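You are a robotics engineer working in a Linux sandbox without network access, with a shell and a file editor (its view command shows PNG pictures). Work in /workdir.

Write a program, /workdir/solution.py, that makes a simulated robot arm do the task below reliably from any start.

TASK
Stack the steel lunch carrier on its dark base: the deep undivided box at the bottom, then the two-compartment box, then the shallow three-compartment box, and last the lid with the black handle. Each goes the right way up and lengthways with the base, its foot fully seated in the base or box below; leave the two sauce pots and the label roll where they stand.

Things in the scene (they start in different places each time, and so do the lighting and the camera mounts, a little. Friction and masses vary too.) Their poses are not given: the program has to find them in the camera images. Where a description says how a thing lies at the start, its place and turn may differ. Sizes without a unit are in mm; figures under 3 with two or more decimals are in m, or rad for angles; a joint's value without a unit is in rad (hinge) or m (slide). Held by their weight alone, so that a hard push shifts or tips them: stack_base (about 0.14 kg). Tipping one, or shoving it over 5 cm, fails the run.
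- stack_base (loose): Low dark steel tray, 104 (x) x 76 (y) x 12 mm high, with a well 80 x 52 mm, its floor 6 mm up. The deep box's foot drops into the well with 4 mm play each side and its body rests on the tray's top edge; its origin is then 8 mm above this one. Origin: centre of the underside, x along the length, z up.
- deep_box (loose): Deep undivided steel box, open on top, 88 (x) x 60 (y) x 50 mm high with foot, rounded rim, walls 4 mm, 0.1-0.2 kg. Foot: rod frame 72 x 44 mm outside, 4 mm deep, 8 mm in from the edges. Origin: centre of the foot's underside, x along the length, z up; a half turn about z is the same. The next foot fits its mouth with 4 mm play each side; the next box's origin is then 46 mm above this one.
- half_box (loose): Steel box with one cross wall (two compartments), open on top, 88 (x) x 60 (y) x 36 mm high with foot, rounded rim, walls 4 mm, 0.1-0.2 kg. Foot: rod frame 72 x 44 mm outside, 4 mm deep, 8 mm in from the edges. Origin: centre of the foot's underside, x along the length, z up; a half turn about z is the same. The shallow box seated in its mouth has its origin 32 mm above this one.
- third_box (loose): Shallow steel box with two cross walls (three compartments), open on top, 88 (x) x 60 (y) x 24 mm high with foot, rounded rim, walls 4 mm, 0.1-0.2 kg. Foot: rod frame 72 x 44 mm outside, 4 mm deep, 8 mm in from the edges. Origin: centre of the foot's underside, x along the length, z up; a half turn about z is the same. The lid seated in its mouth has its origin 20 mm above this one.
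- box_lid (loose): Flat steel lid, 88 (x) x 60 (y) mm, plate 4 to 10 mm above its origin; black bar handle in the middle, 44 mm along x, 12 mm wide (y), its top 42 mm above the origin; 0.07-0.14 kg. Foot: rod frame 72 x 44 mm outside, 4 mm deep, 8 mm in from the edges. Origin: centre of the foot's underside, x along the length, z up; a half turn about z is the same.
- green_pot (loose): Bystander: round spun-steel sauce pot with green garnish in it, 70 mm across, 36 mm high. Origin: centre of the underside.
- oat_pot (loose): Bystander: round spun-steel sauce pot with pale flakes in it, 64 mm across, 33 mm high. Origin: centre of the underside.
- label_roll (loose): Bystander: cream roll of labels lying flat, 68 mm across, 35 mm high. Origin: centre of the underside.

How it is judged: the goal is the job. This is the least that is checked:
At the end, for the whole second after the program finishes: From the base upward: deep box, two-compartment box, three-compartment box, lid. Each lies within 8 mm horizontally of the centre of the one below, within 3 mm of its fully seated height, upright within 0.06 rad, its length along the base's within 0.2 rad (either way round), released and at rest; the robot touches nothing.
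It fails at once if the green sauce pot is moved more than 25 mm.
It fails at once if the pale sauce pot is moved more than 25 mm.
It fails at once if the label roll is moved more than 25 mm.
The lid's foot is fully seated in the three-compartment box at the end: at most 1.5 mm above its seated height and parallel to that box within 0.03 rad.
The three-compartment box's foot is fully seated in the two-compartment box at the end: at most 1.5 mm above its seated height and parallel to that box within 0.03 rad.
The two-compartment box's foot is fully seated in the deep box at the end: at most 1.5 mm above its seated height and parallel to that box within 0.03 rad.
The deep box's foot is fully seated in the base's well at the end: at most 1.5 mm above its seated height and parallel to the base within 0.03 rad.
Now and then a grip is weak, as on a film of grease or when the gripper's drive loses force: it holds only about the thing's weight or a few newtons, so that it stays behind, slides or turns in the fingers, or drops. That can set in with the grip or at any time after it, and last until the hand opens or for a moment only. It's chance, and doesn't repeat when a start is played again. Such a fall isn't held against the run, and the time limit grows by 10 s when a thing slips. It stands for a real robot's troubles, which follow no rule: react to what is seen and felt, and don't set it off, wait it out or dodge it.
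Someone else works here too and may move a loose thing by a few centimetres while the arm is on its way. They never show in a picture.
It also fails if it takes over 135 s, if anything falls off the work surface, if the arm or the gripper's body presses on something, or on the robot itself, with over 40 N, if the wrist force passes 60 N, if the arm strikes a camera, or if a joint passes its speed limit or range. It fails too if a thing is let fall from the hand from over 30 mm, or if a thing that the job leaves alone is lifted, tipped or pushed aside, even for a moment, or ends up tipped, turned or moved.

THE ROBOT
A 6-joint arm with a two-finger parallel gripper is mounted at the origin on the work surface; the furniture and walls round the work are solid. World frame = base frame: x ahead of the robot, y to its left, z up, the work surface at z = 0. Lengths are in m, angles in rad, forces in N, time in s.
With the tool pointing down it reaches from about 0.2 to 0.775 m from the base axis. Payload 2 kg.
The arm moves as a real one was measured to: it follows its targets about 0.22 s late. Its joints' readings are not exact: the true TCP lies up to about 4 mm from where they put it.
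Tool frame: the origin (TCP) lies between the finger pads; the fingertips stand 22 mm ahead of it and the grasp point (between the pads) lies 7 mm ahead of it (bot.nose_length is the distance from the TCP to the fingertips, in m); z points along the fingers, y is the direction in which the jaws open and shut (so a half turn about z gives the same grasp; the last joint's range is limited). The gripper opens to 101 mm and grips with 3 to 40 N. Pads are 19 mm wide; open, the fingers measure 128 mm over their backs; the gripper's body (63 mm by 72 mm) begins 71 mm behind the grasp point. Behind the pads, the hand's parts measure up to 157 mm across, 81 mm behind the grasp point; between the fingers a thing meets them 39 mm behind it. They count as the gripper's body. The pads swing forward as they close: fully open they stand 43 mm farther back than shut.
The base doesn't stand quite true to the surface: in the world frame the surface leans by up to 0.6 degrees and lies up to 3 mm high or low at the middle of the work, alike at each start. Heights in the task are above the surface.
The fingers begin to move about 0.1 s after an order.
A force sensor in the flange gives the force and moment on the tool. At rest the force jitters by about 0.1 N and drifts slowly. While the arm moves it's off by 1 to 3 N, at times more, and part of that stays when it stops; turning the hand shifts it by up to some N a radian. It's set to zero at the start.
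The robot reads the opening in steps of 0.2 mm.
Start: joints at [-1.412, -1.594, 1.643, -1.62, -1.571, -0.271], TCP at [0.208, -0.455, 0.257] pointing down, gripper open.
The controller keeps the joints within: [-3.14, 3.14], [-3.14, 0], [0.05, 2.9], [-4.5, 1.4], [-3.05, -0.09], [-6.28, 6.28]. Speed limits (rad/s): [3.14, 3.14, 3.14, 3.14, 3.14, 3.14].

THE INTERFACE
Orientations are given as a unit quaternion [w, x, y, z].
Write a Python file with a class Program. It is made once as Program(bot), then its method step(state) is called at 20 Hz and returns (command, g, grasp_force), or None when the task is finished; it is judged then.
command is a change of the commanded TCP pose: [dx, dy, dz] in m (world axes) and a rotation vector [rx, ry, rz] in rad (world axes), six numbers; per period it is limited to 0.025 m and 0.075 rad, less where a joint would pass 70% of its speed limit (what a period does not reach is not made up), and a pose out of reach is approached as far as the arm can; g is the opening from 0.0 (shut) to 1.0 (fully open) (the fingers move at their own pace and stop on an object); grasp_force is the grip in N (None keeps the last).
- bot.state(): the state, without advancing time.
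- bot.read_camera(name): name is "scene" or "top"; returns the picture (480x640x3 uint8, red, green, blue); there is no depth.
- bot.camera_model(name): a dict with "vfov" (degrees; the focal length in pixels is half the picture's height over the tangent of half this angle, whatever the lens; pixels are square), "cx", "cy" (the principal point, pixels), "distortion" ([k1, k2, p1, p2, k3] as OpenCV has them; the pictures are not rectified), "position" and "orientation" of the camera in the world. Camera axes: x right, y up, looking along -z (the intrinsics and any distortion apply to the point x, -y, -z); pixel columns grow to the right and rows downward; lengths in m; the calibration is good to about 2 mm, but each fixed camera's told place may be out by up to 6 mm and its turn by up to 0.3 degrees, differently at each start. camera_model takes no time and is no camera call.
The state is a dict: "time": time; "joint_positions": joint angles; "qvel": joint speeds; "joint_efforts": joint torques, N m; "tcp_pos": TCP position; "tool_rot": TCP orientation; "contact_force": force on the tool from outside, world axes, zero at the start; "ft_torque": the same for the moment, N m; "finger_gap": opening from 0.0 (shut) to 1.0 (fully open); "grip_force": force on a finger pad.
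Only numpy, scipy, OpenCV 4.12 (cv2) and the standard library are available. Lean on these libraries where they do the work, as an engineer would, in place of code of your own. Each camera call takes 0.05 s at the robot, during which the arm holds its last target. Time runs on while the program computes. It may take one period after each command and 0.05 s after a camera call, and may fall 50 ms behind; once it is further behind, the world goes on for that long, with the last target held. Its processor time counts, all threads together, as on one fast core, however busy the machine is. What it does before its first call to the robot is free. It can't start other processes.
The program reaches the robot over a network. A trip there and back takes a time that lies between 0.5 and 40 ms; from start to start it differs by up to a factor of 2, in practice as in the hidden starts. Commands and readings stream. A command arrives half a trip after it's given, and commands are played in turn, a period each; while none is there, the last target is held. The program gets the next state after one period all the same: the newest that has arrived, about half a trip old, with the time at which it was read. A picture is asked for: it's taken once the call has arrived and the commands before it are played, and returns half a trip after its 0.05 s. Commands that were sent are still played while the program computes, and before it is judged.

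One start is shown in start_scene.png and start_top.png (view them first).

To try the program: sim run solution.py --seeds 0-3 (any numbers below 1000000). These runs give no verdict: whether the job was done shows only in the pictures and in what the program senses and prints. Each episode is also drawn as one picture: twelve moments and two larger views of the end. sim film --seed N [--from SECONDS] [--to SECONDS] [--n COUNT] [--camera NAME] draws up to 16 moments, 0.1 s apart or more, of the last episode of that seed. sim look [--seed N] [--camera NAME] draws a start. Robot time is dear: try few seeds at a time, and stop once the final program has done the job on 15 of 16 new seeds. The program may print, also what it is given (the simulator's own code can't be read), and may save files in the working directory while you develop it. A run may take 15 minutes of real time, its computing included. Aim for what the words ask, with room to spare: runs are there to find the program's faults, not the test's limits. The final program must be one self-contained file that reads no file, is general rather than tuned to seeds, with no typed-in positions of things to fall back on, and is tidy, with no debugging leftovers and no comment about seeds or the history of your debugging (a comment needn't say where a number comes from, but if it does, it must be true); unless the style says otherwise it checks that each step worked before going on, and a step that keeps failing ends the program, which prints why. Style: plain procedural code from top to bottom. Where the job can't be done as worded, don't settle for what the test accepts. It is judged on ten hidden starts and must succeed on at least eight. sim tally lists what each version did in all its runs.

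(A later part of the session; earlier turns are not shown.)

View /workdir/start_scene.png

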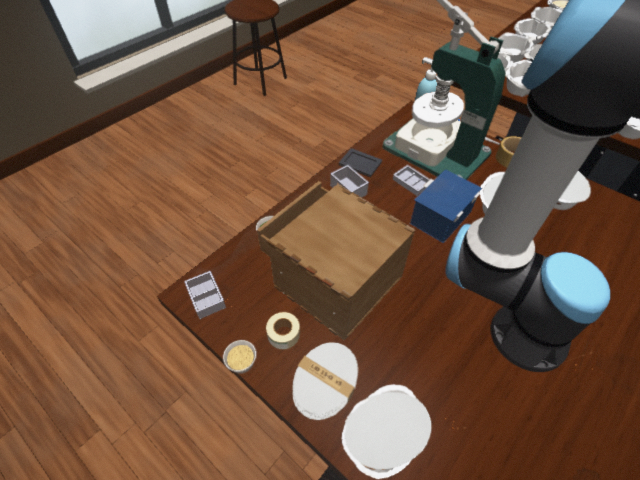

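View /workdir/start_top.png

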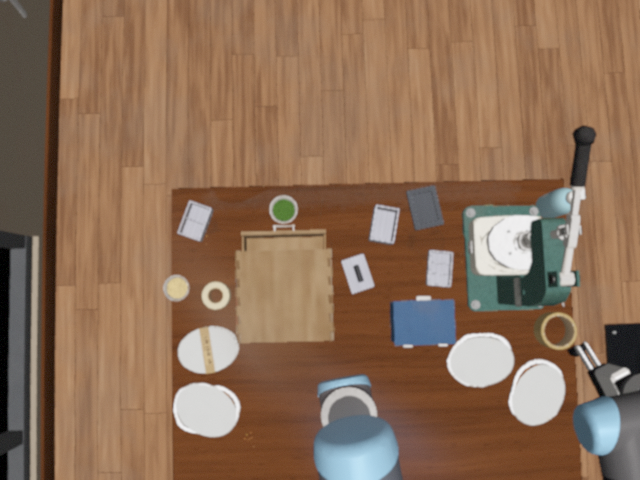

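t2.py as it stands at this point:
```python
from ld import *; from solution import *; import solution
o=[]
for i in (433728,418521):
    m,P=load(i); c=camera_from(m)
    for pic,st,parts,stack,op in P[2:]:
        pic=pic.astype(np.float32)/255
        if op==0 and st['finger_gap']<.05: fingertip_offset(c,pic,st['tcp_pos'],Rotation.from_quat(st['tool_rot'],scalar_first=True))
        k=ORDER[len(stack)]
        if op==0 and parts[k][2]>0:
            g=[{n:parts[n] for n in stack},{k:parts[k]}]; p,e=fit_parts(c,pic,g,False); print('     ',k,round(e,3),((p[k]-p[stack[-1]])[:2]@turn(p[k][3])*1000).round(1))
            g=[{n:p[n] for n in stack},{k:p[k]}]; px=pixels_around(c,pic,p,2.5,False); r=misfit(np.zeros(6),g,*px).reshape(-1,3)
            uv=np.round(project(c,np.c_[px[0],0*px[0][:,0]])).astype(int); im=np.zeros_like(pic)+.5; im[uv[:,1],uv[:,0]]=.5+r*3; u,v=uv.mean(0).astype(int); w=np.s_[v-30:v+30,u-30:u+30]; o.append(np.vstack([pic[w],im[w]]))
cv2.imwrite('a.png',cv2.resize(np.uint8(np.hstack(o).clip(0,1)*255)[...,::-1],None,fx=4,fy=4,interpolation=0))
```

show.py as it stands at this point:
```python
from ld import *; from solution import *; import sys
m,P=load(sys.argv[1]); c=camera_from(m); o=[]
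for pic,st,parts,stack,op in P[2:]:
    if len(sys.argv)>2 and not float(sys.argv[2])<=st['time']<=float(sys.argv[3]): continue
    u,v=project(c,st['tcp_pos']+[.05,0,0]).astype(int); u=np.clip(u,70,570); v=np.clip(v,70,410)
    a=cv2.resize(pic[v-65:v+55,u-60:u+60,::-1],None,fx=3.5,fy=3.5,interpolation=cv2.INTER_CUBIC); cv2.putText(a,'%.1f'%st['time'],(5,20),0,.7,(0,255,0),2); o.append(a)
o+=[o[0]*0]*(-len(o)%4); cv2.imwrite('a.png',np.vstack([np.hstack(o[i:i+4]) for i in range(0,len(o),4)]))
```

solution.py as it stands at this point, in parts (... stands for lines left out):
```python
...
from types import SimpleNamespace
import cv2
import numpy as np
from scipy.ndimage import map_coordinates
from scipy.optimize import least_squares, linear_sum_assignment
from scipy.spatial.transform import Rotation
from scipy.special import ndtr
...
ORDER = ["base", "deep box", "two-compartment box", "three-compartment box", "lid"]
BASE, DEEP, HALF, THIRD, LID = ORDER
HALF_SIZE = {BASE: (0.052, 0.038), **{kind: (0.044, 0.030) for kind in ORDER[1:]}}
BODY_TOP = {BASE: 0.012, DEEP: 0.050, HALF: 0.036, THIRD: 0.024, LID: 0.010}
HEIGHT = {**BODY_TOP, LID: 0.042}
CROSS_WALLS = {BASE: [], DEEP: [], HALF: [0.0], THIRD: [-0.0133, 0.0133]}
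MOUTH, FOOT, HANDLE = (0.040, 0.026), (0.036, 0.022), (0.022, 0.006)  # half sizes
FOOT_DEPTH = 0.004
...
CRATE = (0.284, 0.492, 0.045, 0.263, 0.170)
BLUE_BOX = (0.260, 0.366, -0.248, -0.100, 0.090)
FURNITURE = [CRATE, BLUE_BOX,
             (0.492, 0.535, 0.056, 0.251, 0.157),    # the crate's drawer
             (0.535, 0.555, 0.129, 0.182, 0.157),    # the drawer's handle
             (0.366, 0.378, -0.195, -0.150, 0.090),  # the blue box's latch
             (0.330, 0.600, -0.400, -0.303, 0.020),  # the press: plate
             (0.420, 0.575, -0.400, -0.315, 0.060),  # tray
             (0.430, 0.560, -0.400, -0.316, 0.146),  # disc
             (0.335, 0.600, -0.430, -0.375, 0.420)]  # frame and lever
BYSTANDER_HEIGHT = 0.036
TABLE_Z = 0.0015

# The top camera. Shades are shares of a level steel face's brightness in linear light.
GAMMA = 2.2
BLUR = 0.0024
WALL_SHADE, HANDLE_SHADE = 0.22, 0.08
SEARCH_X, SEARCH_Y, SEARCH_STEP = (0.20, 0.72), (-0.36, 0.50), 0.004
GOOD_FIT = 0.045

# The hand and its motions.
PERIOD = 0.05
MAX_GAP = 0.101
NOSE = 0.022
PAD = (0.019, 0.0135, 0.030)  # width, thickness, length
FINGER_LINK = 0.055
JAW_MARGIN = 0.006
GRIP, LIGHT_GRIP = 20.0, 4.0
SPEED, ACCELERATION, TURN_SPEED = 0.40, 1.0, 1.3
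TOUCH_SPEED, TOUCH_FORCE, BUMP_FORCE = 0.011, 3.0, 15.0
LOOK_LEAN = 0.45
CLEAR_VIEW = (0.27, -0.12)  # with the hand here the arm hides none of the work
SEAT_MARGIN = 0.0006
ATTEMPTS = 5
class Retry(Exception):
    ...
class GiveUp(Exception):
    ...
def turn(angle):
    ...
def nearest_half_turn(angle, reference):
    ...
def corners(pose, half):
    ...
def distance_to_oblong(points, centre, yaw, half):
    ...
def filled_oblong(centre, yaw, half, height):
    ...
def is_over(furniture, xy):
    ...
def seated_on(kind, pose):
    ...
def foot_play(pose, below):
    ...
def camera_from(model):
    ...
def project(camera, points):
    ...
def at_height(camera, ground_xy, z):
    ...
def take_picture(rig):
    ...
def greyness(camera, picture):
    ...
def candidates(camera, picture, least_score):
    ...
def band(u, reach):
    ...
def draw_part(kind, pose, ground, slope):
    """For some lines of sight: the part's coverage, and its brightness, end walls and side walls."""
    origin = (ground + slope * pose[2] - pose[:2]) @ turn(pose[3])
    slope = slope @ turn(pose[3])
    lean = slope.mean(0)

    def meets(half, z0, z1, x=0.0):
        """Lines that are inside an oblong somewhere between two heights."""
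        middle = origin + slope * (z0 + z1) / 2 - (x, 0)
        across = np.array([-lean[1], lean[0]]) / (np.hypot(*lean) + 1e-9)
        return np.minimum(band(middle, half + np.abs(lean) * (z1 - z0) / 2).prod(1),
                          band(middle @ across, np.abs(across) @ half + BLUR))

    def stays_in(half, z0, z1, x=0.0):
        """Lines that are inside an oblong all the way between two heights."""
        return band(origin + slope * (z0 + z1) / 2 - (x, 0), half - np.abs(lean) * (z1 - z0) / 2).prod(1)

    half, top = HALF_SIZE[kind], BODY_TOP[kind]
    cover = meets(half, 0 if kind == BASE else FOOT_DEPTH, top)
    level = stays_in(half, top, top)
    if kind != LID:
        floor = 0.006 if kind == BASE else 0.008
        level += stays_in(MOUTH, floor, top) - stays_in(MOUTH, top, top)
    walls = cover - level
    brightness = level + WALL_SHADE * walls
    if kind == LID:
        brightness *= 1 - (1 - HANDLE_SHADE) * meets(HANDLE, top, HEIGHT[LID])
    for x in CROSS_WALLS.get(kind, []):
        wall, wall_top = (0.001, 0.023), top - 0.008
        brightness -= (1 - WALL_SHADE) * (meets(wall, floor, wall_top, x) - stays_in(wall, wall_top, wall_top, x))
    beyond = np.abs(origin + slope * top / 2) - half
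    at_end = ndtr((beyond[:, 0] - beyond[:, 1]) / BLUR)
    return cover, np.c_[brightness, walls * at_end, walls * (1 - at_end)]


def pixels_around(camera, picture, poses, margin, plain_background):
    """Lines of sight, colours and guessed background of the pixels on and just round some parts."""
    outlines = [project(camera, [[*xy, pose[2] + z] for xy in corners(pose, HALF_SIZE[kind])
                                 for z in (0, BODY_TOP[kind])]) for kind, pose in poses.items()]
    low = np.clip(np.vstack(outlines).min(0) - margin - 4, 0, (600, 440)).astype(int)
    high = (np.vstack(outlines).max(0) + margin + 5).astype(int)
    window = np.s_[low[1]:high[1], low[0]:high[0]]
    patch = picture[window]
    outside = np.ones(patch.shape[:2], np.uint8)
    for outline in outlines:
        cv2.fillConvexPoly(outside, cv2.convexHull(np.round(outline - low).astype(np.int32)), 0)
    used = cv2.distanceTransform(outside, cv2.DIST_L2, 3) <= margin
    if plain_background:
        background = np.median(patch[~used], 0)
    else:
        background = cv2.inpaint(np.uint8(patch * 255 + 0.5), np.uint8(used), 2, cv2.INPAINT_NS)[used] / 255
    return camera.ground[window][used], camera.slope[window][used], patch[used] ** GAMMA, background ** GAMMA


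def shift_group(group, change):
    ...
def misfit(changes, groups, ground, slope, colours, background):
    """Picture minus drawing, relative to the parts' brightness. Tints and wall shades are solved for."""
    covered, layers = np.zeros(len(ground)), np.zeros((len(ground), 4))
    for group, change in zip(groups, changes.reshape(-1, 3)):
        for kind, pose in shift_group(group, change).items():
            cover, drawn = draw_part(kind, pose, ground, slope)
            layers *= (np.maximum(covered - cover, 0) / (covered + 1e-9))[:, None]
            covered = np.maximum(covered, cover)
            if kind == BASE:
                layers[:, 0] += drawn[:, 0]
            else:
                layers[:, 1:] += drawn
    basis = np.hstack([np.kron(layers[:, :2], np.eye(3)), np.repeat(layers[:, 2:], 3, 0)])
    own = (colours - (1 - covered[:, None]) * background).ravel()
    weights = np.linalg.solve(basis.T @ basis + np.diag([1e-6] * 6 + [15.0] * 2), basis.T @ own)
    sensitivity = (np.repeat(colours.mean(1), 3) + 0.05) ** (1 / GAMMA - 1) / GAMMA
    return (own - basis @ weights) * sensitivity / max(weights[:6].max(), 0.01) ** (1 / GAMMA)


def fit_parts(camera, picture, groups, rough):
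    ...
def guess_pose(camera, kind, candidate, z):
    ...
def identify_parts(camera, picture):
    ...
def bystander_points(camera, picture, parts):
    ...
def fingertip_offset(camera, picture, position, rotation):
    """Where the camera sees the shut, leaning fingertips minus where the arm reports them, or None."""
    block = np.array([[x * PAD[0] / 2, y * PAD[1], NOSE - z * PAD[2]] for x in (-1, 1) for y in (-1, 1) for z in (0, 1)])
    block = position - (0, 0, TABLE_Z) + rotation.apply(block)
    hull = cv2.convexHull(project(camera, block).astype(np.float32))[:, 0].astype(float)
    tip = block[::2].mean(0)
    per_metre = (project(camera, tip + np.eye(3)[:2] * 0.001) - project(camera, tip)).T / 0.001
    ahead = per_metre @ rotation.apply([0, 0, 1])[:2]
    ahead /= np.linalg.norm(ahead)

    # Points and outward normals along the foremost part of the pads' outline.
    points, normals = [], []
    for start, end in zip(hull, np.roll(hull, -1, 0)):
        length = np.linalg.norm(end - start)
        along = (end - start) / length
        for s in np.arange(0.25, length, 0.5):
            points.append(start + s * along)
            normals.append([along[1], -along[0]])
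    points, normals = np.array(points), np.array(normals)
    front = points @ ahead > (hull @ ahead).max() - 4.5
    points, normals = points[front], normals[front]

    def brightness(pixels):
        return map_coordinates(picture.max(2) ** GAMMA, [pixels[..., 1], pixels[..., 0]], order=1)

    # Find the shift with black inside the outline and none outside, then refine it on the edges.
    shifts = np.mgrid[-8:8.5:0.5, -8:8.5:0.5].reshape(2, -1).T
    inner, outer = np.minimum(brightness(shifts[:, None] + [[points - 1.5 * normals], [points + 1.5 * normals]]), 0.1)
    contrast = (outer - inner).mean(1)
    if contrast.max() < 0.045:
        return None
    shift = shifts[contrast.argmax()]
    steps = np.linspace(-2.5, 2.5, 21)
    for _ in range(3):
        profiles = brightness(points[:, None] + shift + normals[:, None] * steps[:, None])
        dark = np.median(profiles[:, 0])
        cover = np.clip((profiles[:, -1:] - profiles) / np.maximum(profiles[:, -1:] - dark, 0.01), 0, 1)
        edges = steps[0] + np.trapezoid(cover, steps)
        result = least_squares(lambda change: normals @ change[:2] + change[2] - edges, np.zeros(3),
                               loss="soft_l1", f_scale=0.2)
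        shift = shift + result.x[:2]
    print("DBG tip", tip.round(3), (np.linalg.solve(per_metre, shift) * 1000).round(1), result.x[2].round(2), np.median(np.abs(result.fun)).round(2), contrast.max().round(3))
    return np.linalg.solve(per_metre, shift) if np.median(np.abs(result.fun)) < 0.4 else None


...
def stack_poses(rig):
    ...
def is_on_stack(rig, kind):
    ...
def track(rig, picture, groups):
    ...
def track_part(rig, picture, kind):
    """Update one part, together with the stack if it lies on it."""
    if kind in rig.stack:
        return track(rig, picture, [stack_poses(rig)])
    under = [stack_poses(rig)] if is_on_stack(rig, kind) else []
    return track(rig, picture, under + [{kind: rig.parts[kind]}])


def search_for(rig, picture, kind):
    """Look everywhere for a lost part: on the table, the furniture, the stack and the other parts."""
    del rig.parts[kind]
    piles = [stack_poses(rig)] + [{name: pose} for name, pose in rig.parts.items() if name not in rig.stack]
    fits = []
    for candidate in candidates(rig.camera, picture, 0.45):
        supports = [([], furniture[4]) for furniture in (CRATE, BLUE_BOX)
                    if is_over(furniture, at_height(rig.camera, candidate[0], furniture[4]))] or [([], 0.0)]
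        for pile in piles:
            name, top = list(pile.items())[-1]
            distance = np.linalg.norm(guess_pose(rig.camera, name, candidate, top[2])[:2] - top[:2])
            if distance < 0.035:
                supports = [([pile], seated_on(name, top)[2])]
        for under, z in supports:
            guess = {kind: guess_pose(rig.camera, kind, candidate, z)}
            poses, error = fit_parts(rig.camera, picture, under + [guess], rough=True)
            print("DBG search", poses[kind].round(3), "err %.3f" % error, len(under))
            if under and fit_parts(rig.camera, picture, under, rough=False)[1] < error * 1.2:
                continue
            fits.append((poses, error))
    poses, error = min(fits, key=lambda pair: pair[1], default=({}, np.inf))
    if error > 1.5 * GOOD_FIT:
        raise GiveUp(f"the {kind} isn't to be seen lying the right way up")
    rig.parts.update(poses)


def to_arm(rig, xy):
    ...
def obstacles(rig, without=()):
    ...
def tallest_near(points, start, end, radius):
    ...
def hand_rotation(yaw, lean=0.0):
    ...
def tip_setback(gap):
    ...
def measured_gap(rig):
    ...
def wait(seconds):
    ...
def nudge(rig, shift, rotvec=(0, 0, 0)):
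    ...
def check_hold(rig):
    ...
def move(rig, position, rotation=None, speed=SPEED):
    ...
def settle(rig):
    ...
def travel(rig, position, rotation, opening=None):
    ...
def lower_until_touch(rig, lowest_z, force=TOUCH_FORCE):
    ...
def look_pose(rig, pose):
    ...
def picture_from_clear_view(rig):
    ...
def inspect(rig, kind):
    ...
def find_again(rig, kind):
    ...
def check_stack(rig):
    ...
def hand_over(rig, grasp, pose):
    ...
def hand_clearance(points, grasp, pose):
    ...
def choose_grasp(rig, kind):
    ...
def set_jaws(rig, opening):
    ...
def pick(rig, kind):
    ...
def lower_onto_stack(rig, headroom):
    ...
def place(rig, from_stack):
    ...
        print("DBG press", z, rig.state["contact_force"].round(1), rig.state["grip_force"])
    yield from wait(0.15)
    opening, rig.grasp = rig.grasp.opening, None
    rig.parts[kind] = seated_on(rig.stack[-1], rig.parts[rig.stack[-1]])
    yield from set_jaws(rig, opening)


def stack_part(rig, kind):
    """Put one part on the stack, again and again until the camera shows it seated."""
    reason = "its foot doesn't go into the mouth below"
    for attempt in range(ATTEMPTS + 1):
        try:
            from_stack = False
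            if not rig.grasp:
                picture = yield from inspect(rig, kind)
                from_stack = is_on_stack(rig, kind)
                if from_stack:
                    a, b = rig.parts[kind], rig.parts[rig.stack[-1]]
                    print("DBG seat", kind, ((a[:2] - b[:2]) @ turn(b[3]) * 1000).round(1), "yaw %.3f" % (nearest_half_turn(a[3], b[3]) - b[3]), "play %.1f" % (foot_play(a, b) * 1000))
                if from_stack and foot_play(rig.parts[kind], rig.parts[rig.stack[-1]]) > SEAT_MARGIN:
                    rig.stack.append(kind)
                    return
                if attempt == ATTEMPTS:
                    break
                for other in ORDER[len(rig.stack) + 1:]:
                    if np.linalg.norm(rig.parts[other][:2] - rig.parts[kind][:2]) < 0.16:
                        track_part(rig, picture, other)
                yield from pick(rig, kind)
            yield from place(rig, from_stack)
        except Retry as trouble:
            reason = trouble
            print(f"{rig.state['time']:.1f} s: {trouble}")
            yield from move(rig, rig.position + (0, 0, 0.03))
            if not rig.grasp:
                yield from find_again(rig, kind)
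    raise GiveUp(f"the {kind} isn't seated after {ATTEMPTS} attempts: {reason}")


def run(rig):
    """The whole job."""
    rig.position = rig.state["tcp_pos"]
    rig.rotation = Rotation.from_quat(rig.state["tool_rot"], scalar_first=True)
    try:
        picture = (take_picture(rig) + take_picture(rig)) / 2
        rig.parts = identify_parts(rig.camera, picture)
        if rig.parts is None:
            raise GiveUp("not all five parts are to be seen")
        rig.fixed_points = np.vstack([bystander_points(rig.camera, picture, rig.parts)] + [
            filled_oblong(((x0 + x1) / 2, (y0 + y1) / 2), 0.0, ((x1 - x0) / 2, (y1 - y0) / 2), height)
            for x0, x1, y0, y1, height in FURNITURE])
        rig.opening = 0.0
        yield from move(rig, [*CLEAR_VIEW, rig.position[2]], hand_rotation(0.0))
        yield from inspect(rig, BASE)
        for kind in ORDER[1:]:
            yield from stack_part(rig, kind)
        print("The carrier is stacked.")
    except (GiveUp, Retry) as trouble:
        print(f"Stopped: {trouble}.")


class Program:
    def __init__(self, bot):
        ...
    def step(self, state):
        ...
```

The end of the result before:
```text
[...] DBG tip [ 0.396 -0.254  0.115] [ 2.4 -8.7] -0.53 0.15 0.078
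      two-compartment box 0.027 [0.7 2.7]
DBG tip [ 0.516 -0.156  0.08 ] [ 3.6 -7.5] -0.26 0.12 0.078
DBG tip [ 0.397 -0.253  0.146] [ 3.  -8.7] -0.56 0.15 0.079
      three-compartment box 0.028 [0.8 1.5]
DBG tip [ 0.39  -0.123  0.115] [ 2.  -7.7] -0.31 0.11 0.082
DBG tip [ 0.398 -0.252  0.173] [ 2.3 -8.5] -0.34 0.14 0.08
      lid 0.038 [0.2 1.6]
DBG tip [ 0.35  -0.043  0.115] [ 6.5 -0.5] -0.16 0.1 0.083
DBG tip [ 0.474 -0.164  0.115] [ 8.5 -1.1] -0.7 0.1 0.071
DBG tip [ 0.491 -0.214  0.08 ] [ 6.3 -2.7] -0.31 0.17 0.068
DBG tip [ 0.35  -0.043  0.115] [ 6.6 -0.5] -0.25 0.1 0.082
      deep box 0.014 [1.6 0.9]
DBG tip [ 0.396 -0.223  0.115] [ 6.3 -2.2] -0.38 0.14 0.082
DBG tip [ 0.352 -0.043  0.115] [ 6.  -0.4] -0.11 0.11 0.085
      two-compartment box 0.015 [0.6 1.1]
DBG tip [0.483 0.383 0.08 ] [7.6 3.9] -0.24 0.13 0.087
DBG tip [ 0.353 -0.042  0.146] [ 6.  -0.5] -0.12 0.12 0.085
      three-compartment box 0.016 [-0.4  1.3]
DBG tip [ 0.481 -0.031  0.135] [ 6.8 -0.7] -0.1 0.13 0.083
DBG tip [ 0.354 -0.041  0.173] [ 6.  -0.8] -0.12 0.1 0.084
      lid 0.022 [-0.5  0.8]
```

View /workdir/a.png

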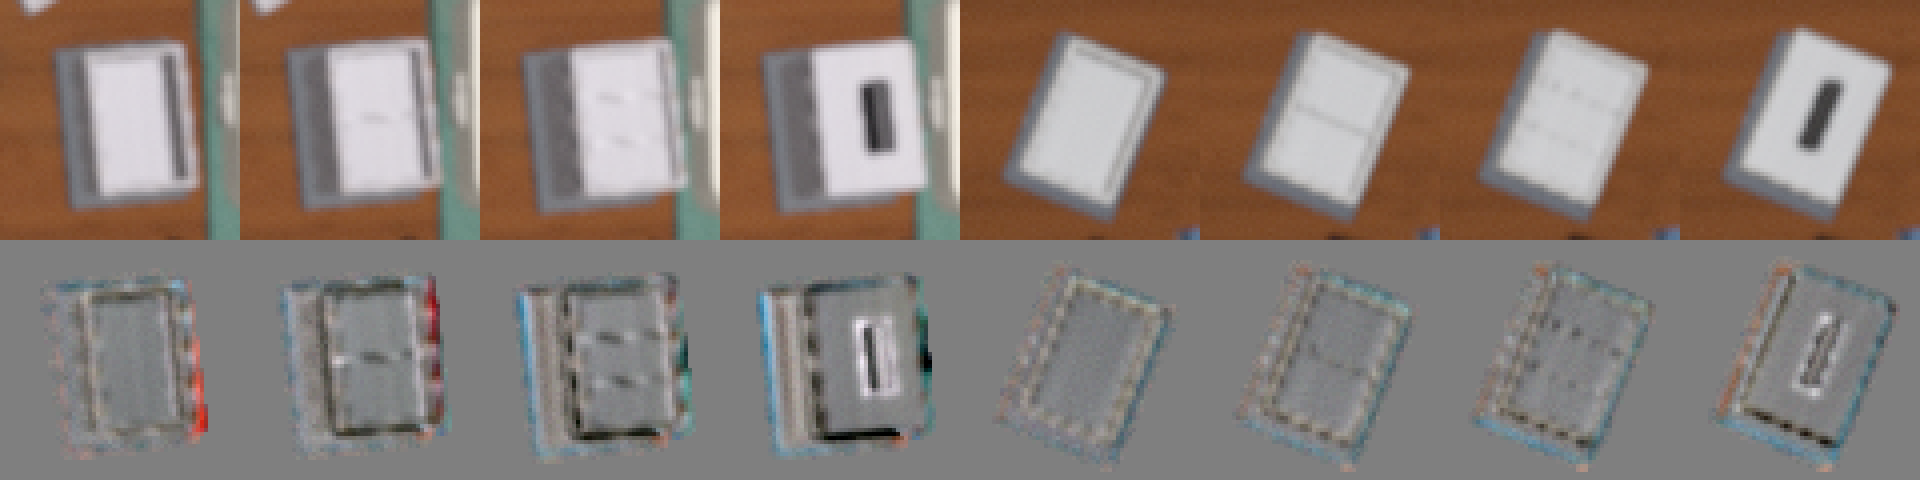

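```bash
cd /workdir; python3 - <<'E'
s=open('solution.py').read()
s=s.replace('''"""For some lines of sight: the part's coverage, and its brightness, end walls and side walls."""''','''"""For some lines of sight: how much is part, level face and handle, and whether a wall there is an end."""''')
a=s.index("    if kind != LID:\n        floor"); b=s.index("def pixels_around")
s=s[:a]+'''    handle = meets(HANDLE, top, HEIGHT[LID]) if kind == LID else 0.0
    if kind != LID:
        floor = 0.006 if kind == BASE else 0.008
        level += stays_in(MOUTH, floor, top) - stays_in(MOUTH, top, top)
        for x in CROSS_WALLS[kind]:
            wall, wall_top = (0.001, 0.023), top - 0.008
            level -= meets(wall, floor, wall_top, x) - stays_in(wall, wall_top, wall_top, x)
    beyond = np.abs(origin + slope * top / 2) - half
    return cover, level, handle, ndtr((beyond[:, 0] - beyond[:, 1]) / BLUR)


'''+s[b:]
a=s.index("    covered, layers = "); b=s.index("    own = ")
s=s[:a]+'''    poses = [item for group, change in zip(groups, changes.reshape(-1, 3)) for item in shift_group(group, change).items()]
    covered, dark, steel, ends, sides = np.zeros((5, len(ground)))
    for kind, pose in reversed(poses):
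        cover, level, handle, at_end = draw_part(kind, pose, ground, slope)
        level = np.maximum(level - covered, 0)
        walls = np.maximum(cover - covered, 0) - level
        covered = np.maximum(covered, cover)
        if kind == BASE:
            dark += level + WALL_SHADE * walls
        else:
            steel += level + WALL_SHADE * walls - (1 - HANDLE_SHADE) * handle
            ends += walls * at_end
            sides += walls * (1 - at_end)
    basis = np.hstack([np.kron(np.c_[dark, steel], np.eye(3)), np.repeat(np.c_[ends, sides], 3, 0)])
'''+s[b:]
s=s.replace("WALL_SHADE, HANDLE_SHADE = 0.22, 0.08","WALL_SHADE, HANDLE_SHADE = 0.22, 0.12")
s=s.replace('''lambda change: normals @ change[:2] + change[2] - edges, np.zeros(3),
                               loss="soft_l1", f_scale=0.2)
        shift = shift + result.x[:2]''','''lambda change: normals @ change - edges, np.zeros(2), loss="soft_l1", f_scale=0.2)
        shift = shift + result.x''').replace("edges = steps[0] + np.trapezoid(cover, steps)","edges = steps[0] + np.trapezoid(cover, steps) + EDGE_LOSS").replace("result.x[2].round(2), ","").replace("GOOD_FIT = 0.045","EDGE_LOSS = 0.25  # pixels by which the black pads look smaller than they are\nGOOD_FIT = 0.05")
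open('solution.py','w').write(s)
E
cat >> t2.py <<'E'
m,P=load(433728); c=camera_from(m); pic,st=P[4][:2]; print(st['time'],st['qvel'],st['finger_gap'])
R=Rotation.from_quat(st['tool_rot'],scalar_first=True); off=fingertip_offset(c,pic.astype(np.float32)/255,st['tcp_pos'],R)
block = np.array([[x * PAD[0] / 2, y * PAD[1], NOSE - z * PAD[2]] for x in (-1, 1) for y in (-1, 1) for z in (0, 1)])
uv=project(c,st['tcp_pos']+R.apply(block)+[*off,-TABLE_Z]); u,v=uv.mean(0).astype(int); a=cv2.resize(pic[v-15:v+15,u-15:u+15,::-1],None,fx=20,fy=20,interpolation=0)
cv2.polylines(a,[cv2.convexHull(((uv-[u-15,v-15]+.5)*20).astype(np.int32))],True,(0,255,0)); cv2.imwrite('b.png',a)
E
python3 t2.py
```

View /workdir/a.png

View /workdir/b.png

```text
DBG tip [ 0.396 -0.253  0.115] [ 1.8 -8.8] 0.14 0.079
DBG tip [ 0.489 -0.074  0.08 ] [ 3.2 -6.3] 0.09 0.071
DBG tip [ 0.477 -0.053  0.08 ] [ 3.  -7.5] 0.28 0.081
DBG tip [ 0.396 -0.253  0.115] [ 1.8 -8.8] 0.14 0.079
      deep box 0.017 [ 0.6 -1.1]
DBG tip [0.432 0.356 0.08 ] [ 2.3 -3. ] 0.12 0.072
DBG tip [ 0.396 -0.254  0.115] [ 1.6 -8.4] 0.14 0.078
      two-compartment box 0.021 [0.6 1.9]
DBG tip [ 0.516 -0.156  0.08 ] [ 3.6 -7.5] 0.12 0.078
DBG tip [ 0.397 -0.253  0.146] [ 2.  -8.5] 0.16 0.079
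      three-compartment box 0.018 [ 0.6 -0.1]
DBG tip [ 0.39  -0.123  0.115] [ 1.9 -7.6] 0.11 0.082
DBG tip [ 0.398 -0.252  0.173] [ 2.  -8.4] 0.09 0.08
      lid 0.027 [ 0.2 -0.1]
DBG tip [ 0.35  -0.043  0.115] [ 6.8 -0.6] 0.11 0.083
DBG tip [ 0.474 -0.164  0.115] [ 7.2 -1. ] 0.18 0.071
DBG tip [ 0.491 -0.214  0.08 ] [ 6.  -2.7] 0.17 0.068
DBG tip [ 0.35  -0.043  0.115] [ 6.6 -0.5] 0.1 0.082
      deep box 0.014 [1.6 0.9]
DBG tip [ 0.396 -0.223  0.115] [ 5.9 -2.1] 0.11 0.082
DBG tip [ 0.352 -0.043  0.115] [ 6.4 -0.5] 0.15 0.085
      two-compartment box 0.015 [1.1 1.1]
DBG tip [0.483 0.383 0.08 ] [7.6 3.9] 0.13 0.087
DBG tip [ 0.353 -0.042  0.146] [ 6.3 -0.6] 0.16 0.085
      three-compartment box 0.015 [0.7 1.3]
DBG tip [ 0.481 -0.031  0.135] [ 7.1 -0.7] 0.14 0.083
DBG tip [ 0.354 -0.041  0.173] [ 6.3 -0.9] 0.15 0.084
      lid 0.02 [0.6 0.7]
10.0167 [ 0.01099591 -0.00993651  0.00787643  0.00425191 -0.00347578  0.00984259] -0.0
DBG tip [ 0.477 -0.053  0.08 ] [ 3.  -7.5] 0.28 0.081
```

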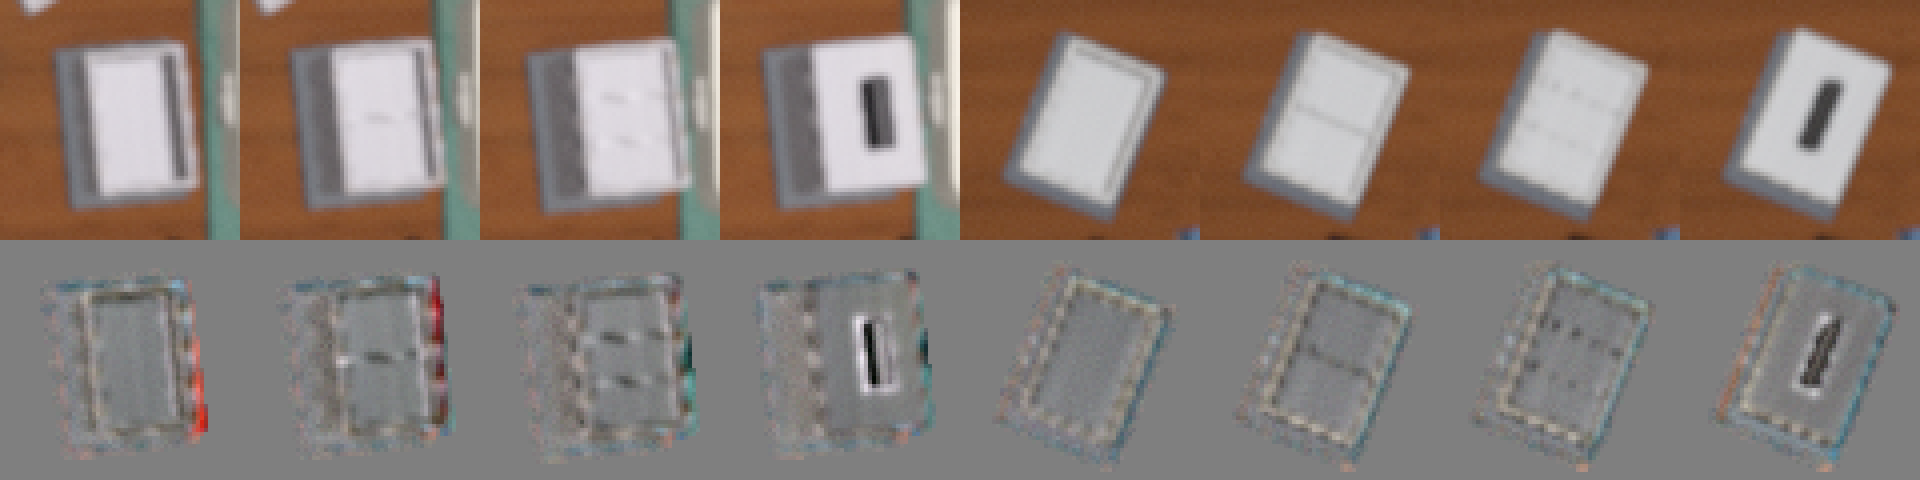

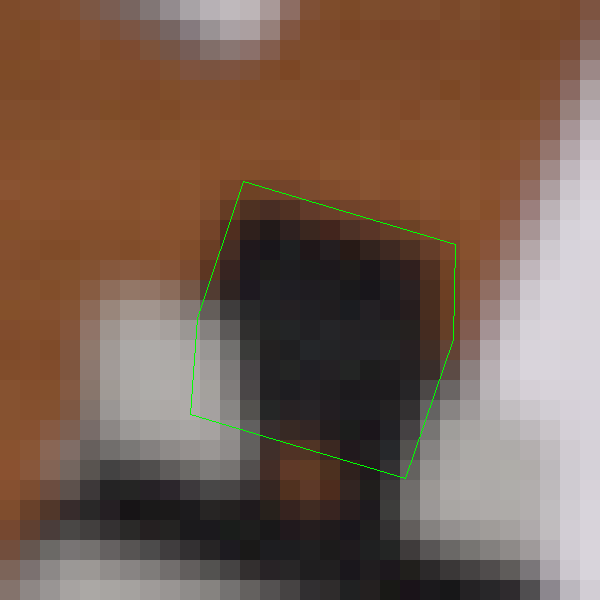

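```bash
cd /workdir; python3 - <<'E'
s=open('solution.py').read()
a=s.index("def stack_part"); b=s.index("def run(rig)")
s=s[:a]+'''def is_seated(rig, kind):
    a, b = rig.parts[kind], rig.parts[rig.stack[-1]]
    if is_on_stack(rig, kind): print("DBG seat", kind, ((a[:2] - b[:2]) @ turn(b[3]) * 1000).round(1), "yaw %.3f" % (nearest_half_turn(a[3], b[3]) - b[3]), "play %.1f" % (foot_play(a, b) * 1000))
    return is_on_stack(rig, kind) and foot_play(rig.parts[kind], rig.parts[rig.stack[-1]]) > SEAT_MARGIN


def stack_part(rig, kind):
    """Put one part on the stack, again and again until the camera shows it seated."""
    trouble = None
    for attempt in range(ATTEMPTS + 1):
        try:
            if trouble:
                yield from move(rig, rig.position + (0, 0, 0.03))
                if not rig.grasp:
                    yield from find_again(rig, kind)
            trouble, from_stack = None, False
            if not rig.grasp:
                picture = yield from inspect(rig, kind)
                if is_seated(rig, kind):
                    rig.stack.append(kind)
                    return
                if attempt == ATTEMPTS:
                    break
                from_stack = is_on_stack(rig, kind)
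                track_neighbours(rig, picture, kind)
                yield from pick(rig, kind)
            yield from place(rig, from_stack)
        except Retry as error:
            trouble = str(error)
            print(f"{rig.state['time']:.1f} s: {trouble}.")
    raise GiveUp(f"the {kind} isn't seated after {ATTEMPTS} attempts: {trouble or 'its foot stays on the rim'}")


'''+s[b:]
s=s.replace('''def search_for(''','''def track_neighbours(rig, picture, kind):
    """Update what stands close enough to a part to be in the way of the fingers, as far as it's in view."""
    for other in ORDER[len(rig.stack) - 1:]:
        if other != kind and np.linalg.norm(rig.parts[other][:2] - rig.parts[kind][:2]) < 0.16:
            if other not in rig.stack or not is_on_stack(rig, kind):
                track_part(rig, picture, other)


def search_for(''')
open('solution.py','w').write(s)
E
cat solution.py hooks.py > dev.py; sim run dev.py --seeds 4-7 > l1.txt; grep -v 'DBG tip\|DBG track.*err 0.0[0-3]' l1.txt
```

```text
seed 4: ran (77.73 s, 3.01 s of it while the program computed)
  peaks (forces smoothed over 0.04 s; joint_speed as a share of its limit): {'wrist_N': 19.65, 'joint_speed': 0.46}
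  printed:
    DBG id 433861
    DBG track 6.7 two-compartment box [ 0.3981 -0.2537  0.      0.2587] err 0.123
    DBG grasp deep box yaw 0.0 shift 0.000 clear 0.015
    DBG grip 11.0 gap 59.7 force 22.3 [ 1.4 -0.   4.3]
    DBG touch 18.8 early 0.8 [ 0.453 -0.099  0.042] [-1.   1.  19.9]
    DBG seat deep box [0.4 0.8] yaw -0.004 play 3.1
    DBG grasp two-compartment box yaw 0.0 shift 0.000 clear 0.003
    DBG grip 28.3 gap 59.7 force 21.1 [ 2.1 -0.2  5.6]
    DBG touch 35.9 early -0.1 [ 0.454 -0.098  0.076] [-1.2  1.  21.9]
    DBG seat two-compartment box [0.2 0.4] yaw -0.003 play 3.5
    DBG grasp three-compartment box yaw 0.0 shift 0.000 clear 0.060
    DBG grip 46.8 gap 59.6 force 21.9 [ 2.6 -0.5  4. ]
    DBG touch 54.1 early 1.1 [ 0.455 -0.098  0.108] [-1.1  0.6 20.2]
    DBG seat three-compartment box [1.7 0.6] yaw 0.004 play 2.2
    DBG grasp lid yaw 0.0 shift 0.000 clear 0.076
    DBG grip 64.9 gap 11.4 force 17.8 [ 3.3 -0.5  2. ]
    DBG touch 73.5 early 0.6 [ 0.456 -0.098  0.147] [-0.9  1.  22.3]
    DBG seat lid [1.3 0.6] yaw -0.004 play 2.6
    The carrier is stacked.
seed 5: ran (90.1 s, 2.67 s of it while the program computed)
  peaks (forces smoothed over 0.04 s; joint_speed as a share of its limit): {'wrist_N': 14.54, 'joint_speed': 0.52}
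  printed:
    DBG id 407514
    DBG grasp deep box yaw 0.0 shift 0.000 clear 0.022
    DBG grip 15.2 gap 59.9 force 20.2 [-2.2 -0.   6.6]
    DBG touch 24.1 early -0.2 [0.526 0.391 0.042] [-3.3 -3.1 14.5]
    DBG seat deep box [-0.2 -1.2] yaw -0.006 play 2.5
    DBG grasp two-compartment box yaw 0.0 shift 0.000 clear 0.031
    DBG grip 36.4 gap 59.7 force 22.1 [-1.7 -0.9  5.1]
    DBG touch 45.1 early 0.6 [0.526 0.39  0.076] [-3.4 -2.4 16.5]
    DBG seat two-compartment box [ 0.3 -1.1] yaw 0.010 play 2.5
    DBG grasp three-compartment box yaw 0.0 shift 0.000 clear 0.059
    DBG grip 56.1 gap 59.6 force 21.4 [-1.8 -2.   4.5]
    DBG touch 64.8 early 0.2 [0.526 0.389 0.108] [-2.9 -2.2 13. ]
    DBG seat three-compartment box [ 0.2 -1.1] yaw -0.003 play 2.8
    DBG grasp lid yaw 0.0 shift 0.000 clear 0.021
    DBG grip 77.1 gap 11.4 force 17.4 [-0.7 -0.4  2.8]
    DBG touch 86.0 early -0.8 [0.526 0.388 0.147] [-2.7 -2.3 12. ]
    DBG seat lid [-0.2 -1.2] yaw -0.006 play 2.6
    The carrier is stacked.
seed 6: ran (95.41 s, 2.95 s of it while the program computed)
  peaks (forces smoothed over 0.04 s; joint_speed as a share of its limit): {'wrist_N': 15.55, 'joint_speed': 0.68}
  printed:
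    DBG id 415379
    DBG resync [-0.00067509 -0.00168902 -0.00043292]
    DBG grasp deep box yaw 0.0 shift 0.008 clear 0.007
    DBG grip 16.7 gap 59.9 force 20.0 [-4.  -0.1  7. ]
    DBG touch 25.4 early -1.1 [0.579 0.302 0.042] [-3.2 -0.1  4. ]
    DBG seat deep box [-2.  -2.2] yaw 0.009 play 1.5
    DBG track 34.2 three-compartment box [ 0.4492 -0.231   0.      0.3563] err 0.053
    DBG grasp two-compartment box yaw 0.0 shift 0.000 clear 0.013
    DBG grip 39.6 gap 59.7 force 21.7 [-5.3 -1.6  4. ]
    DBG touch 48.5 early -0.4 [0.569 0.302 0.076] [-6.8 -0.6 17.6]
    DBG seat two-compartment box [-1.7 -0.6] yaw 0.015 play 2.0
    DBG grasp three-compartment box yaw 0.0 shift 0.000 clear 0.011
    DBG grip 61.0 gap 59.6 force 20.1 [-5.  -0.5  5.3]
    DBG touch 69.8 early -1.2 [0.568 0.301 0.108] [-5.9 -1.  14.8]
    DBG seat three-compartment box [-1.  -0.8] yaw 0.004 play 2.9
    DBG grasp lid yaw 0.0 shift 0.000 clear 0.028
    DBG grip 82.6 gap 11.4 force 17.7 [-3.1 -0.1  2.4]
    DBG touch 91.1 early -1.0 [0.567 0.301 0.147] [-3.1  0.   2.6]
    DBG seat lid [ 0.  -0.7] yaw -0.003 play 3.2
    The carrier is stacked.
seed 7: ran (109.76 s, 3.12 s of it while the program computed)
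  peaks (forces smoothed over 0.04 s; joint_speed as a share of its limit): {'wrist_N': 17.25, 'joint_speed': 0.5}
  printed:
    DBG id 432692
    DBG grasp deep box yaw 0.0 shift 0.000 clear 0.038
    DBG grip 12.6 gap 59.9 force 20.0 [-3.7  1.4  6.7]
    DBG touch 20.1 early -0.2 [ 0.587 -0.105  0.042] [-4.   2.6 15.9]
    DBG seat deep box [-4.1  1. ] yaw 0.009 play -0.3
    DBG grasp deep box yaw 0.0 shift 0.000 clear 0.042
    DBG grip 26.9 gap 59.7 force 23.6 [-1.   0.4  4.8]
    DBG touch 29.7 early 0.3 [ 0.587 -0.105  0.042] [-5.6  2.7 19.2]
    DBG seat deep box [0.2 0.8] yaw 0.002 play 3.1
    DBG grasp two-compartment box yaw 0.0 shift 0.000 clear 0.012
    DBG grip 38.2 gap 59.7 force 22.1 [-1.6  1.   3.6]
    DBG touch 45.3 early 6.5 [ 0.588 -0.104  0.076] [-4.   1.9 13.6]
    DBG touch 50.9 early 6.4 [ 0.588 -0.104  0.076] [-4.5  2.1 16.3]
    DBG press None [-1.4  1.1 10.4] 4.56981279887259
    DBG seat two-compartment box [-0.3  0.6] yaw 0.004 play 3.2
    DBG grasp three-compartment box yaw 0.0 shift 0.000 clear 0.013
    DBG grip 64.0 gap 59.6 force 21.6 [-2.4  0.7  4.7]
    64.8 s: the three-compartment box slipped out of the fingers.
    DBG grasp three-compartment box yaw 0.0 shift 0.000 clear 0.013
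    DBG grip 77.3 gap 59.6 force 22.1 [-2.4  1.   3.2]
    DBG touch 85.9 early 0.1 [ 0.588 -0.103  0.108] [-4.6  2.6 19.1]
    DBG seat three-compartment box [-0.1  0.9] yaw 0.002 play 3.0
    DBG grasp lid yaw 0.0 shift 0.000 clear 0.031
    DBG grip 97.8 gap 11.4 force 17.5 [-3.6  0.1  4.5]
    DBG touch 105.5 early -0.6 [ 0.588 -0.103  0.147] [-3.9  2.4 15.2]
    DBG seat lid [-1.3  0.5] yaw 0.002 play 2.6
    The carrier is stacked.
seed 4 drawn, picture: /workdir/pics/film_34_4.png
seed 5 drawn, picture: /workdir/pics/film_34_5.png
seed 6 drawn, picture: /workdir/pics/film_34_6.png
seed 7 drawn, picture: /workdir/pics/film_34_7.png
4 run
```

```bash
cd /workdir; sed -n '/^seed 7: ran/,$p' l1.txt | head -60;  sed -n '/^seed 6: ran/,/^seed 7/p' l1.txt | grep tip; python3 show.py 432692; sim film --seed 7 --from 62.5 --to 66 --n 12 --camera scene
```

View /workdir/a.png

```text
seed 7: ran (109.76 s, 3.12 s of it while the program computed)
  peaks (forces smoothed over 0.04 s; joint_speed as a share of its limit): {'wrist_N': 17.25, 'joint_speed': 0.5}
  printed:
    DBG id 432692
    DBG tip [ 0.5   -0.107  0.08 ] [ 2.8 -2.4] 0.1 0.083
    DBG track 5.7 base [ 0.5897 -0.107   0.     -0.2707] err 0.016
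    DBG tip [ 0.368 -0.17   0.115] [ 0.  -4.4] 0.39 0.073
    DBG track 8.0 deep box [ 0.4528 -0.1702  0.      0.3843] err 0.021
    DBG track 8.0 base [ 0.5897 -0.107   0.     -0.2705] err 0.017
    DBG track 8.0 two-compartment box [ 0.5877 -0.2371  0.     -0.3796] err 0.019
    DBG track 8.0 lid [ 0.4754 -0.037   0.      0.7315] err 0.018
    DBG grasp deep box yaw 0.0 shift 0.000 clear 0.038
    DBG grip 12.6 gap 59.9 force 20.0 [-3.7  1.4  6.7]
    DBG track 15.0 base [ 0.5897 -0.107   0.     -0.2704] err 0.017
    DBG touch 20.1 early -0.2 [ 0.587 -0.105  0.042] [-4.   2.6 15.9]
    DBG tip [ 0.501 -0.107  0.083] [ 2.6 -2.6] 0.17 0.082
    DBG track 22.7 deep box [ 0.5861 -0.1052  0.008  -0.2631] err 0.016
    DBG seat deep box [-4.1  1. ] yaw 0.009 play -0.3
    DBG track 22.7 two-compartment box [ 0.5878 -0.2371  0.     -0.3796] err 0.019
    DBG track 22.7 lid [ 0.4754 -0.0369  0.      0.7324] err 0.019
    DBG grasp deep box yaw 0.0 shift 0.000 clear 0.042
    DBG grip 26.9 gap 59.7 force 23.6 [-1.   0.4  4.8]
    DBG touch 29.7 early 0.3 [ 0.587 -0.105  0.042] [-5.6  2.7 19.2]
    DBG tip [ 0.501 -0.107  0.083] [ 2.6 -2.6] 0.18 0.083
    DBG track 32.3 deep box [ 0.5903 -0.1065  0.008  -0.2705] err 0.015
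    DBG seat deep box [0.2 0.8] yaw 0.002 play 3.1
    DBG tip [ 0.499 -0.237  0.08 ] [ 2.5 -3.4] 0.11 0.078
    DBG track 34.1 two-compartment box [ 0.5878 -0.2371  0.     -0.3795] err 0.019
    DBG track 34.1 deep box [ 0.5903 -0.1065  0.008  -0.2705] err 0.016
    DBG grasp two-compartment box yaw 0.0 shift 0.000 clear 0.012
    DBG grip 38.2 gap 59.7 force 22.1 [-1.6  1.   3.6]
    DBG track 40.9 deep box [ 0.5903 -0.1065  0.008  -0.2703] err 0.016
    DBG touch 45.3 early 6.5 [ 0.588 -0.104  0.076] [-4.   1.9 13.6]
    DBG track 47.4 deep box [ 0.5903 -0.1065  0.008  -0.2705] err 0.016
    DBG touch 50.9 early 6.4 [ 0.588 -0.104  0.076] [-4.5  2.1 16.3]
    DBG press None [-1.4  1.1 10.4] 4.56981279887259
    DBG tip [ 0.502 -0.107  0.115] [ 2.1 -2.4] 0.12 0.083
    DBG track 54.5 two-compartment box [ 0.5903 -0.1059  0.054  -0.2682] err 0.017
    DBG seat two-compartment box [-0.3  0.6] yaw 0.004 play 3.2
    DBG tip [0.469 0.327 0.08 ] [ 0.6 -0.1] 0.11 0.084
    DBG track 58.7 three-compartment box [ 0.5566  0.3269  0.     -0.0098] err 0.026
    DBG grasp three-compartment box yaw 0.0 shift 0.000 clear 0.013
    DBG grip 64.0 gap 59.6 force 21.6 [-2.4  0.7  4.7]
    64.8 s: the three-compartment box slipped out of the fingers.
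    DBG track 68.5 two-compartment box [ 0.5903 -0.1059  0.054  -0.2683] err 0.016
    DBG track 68.5 three-compartment box [ 0.5565  0.3269  0.     -0.0078] err 0.027
    DBG track 68.5 lid [ 0.4754 -0.037   0.      0.7314] err 0.018
    DBG tip [0.469 0.327 0.08 ] [ 0.7 -0.3] 0.12 0.084
    DBG track 72.1 three-compartment box [ 0.5565  0.3269  0.     -0.0076] err 0.027
    DBG grasp three-compartment box yaw 0.0 shift 0.000 clear 0.013
    DBG grip 77.3 gap 59.6 force 22.1 [-2.4  1.   3.2]
    DBG track 80.4 two-compartment box [ 0.5903 -0.1059  0.054  -0.2685] err 0.016
    DBG touch 85.9 early 0.1 [ 0.588 -0.103  0.108] [-4.6  2.6 19.1]
    DBG tip [ 0.502 -0.106  0.146] [ 2.2 -2.3] 0.1 0.082
    DBG track 88.4 three-compartment box [ 0.5904 -0.1051  0.086  -0.268 ] err 0.017
    DBG seat three-compartment box [-0.1  0.9] yaw 0.002 play 3.0
    DBG tip [ 0.39  -0.037  0.08 ] [ 2.  -2.9] 0.14 0.084
    DBG track 91.7 lid [ 0.4754 -0.037   0.      0.7314] err 0.018
    DBG track 91.7 three-compartment box [ 0.5904 -0.1051  0.086  -0.2681] err 0.017
    DBG grasp lid yaw 0.0 shift 0.000 clear 0.031
    DBG tip [0.483 0.323 0.08 ] [1.1 0.1] 0.12 0.057
    DBG tip [ 0.346 -0.027  0.115] [ 1.3 -3.8] 0.19 0.06
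    DBG tip [0.483 0.323 0.083] [1.4 0.3] 0.09 0.055
    DBG tip [0.482 0.322 0.115] [1.2 0.3] 0.06 0.059
    DBG tip [ 0.365 -0.233  0.115] [ 2.1 -4.6] 0.1 0.057
    DBG tip [0.481 0.321 0.146] [ 0.9 -0. ] 0.14 0.057
    DBG tip [ 0.514 -0.021  0.08 ] [ 2.8 -2.4] 0.14 0.058
    DBG tip [0.479 0.301 0.195] [1.  0.4] 0.14 0.054
picture: /workdir/pics/part_2_7.png
```

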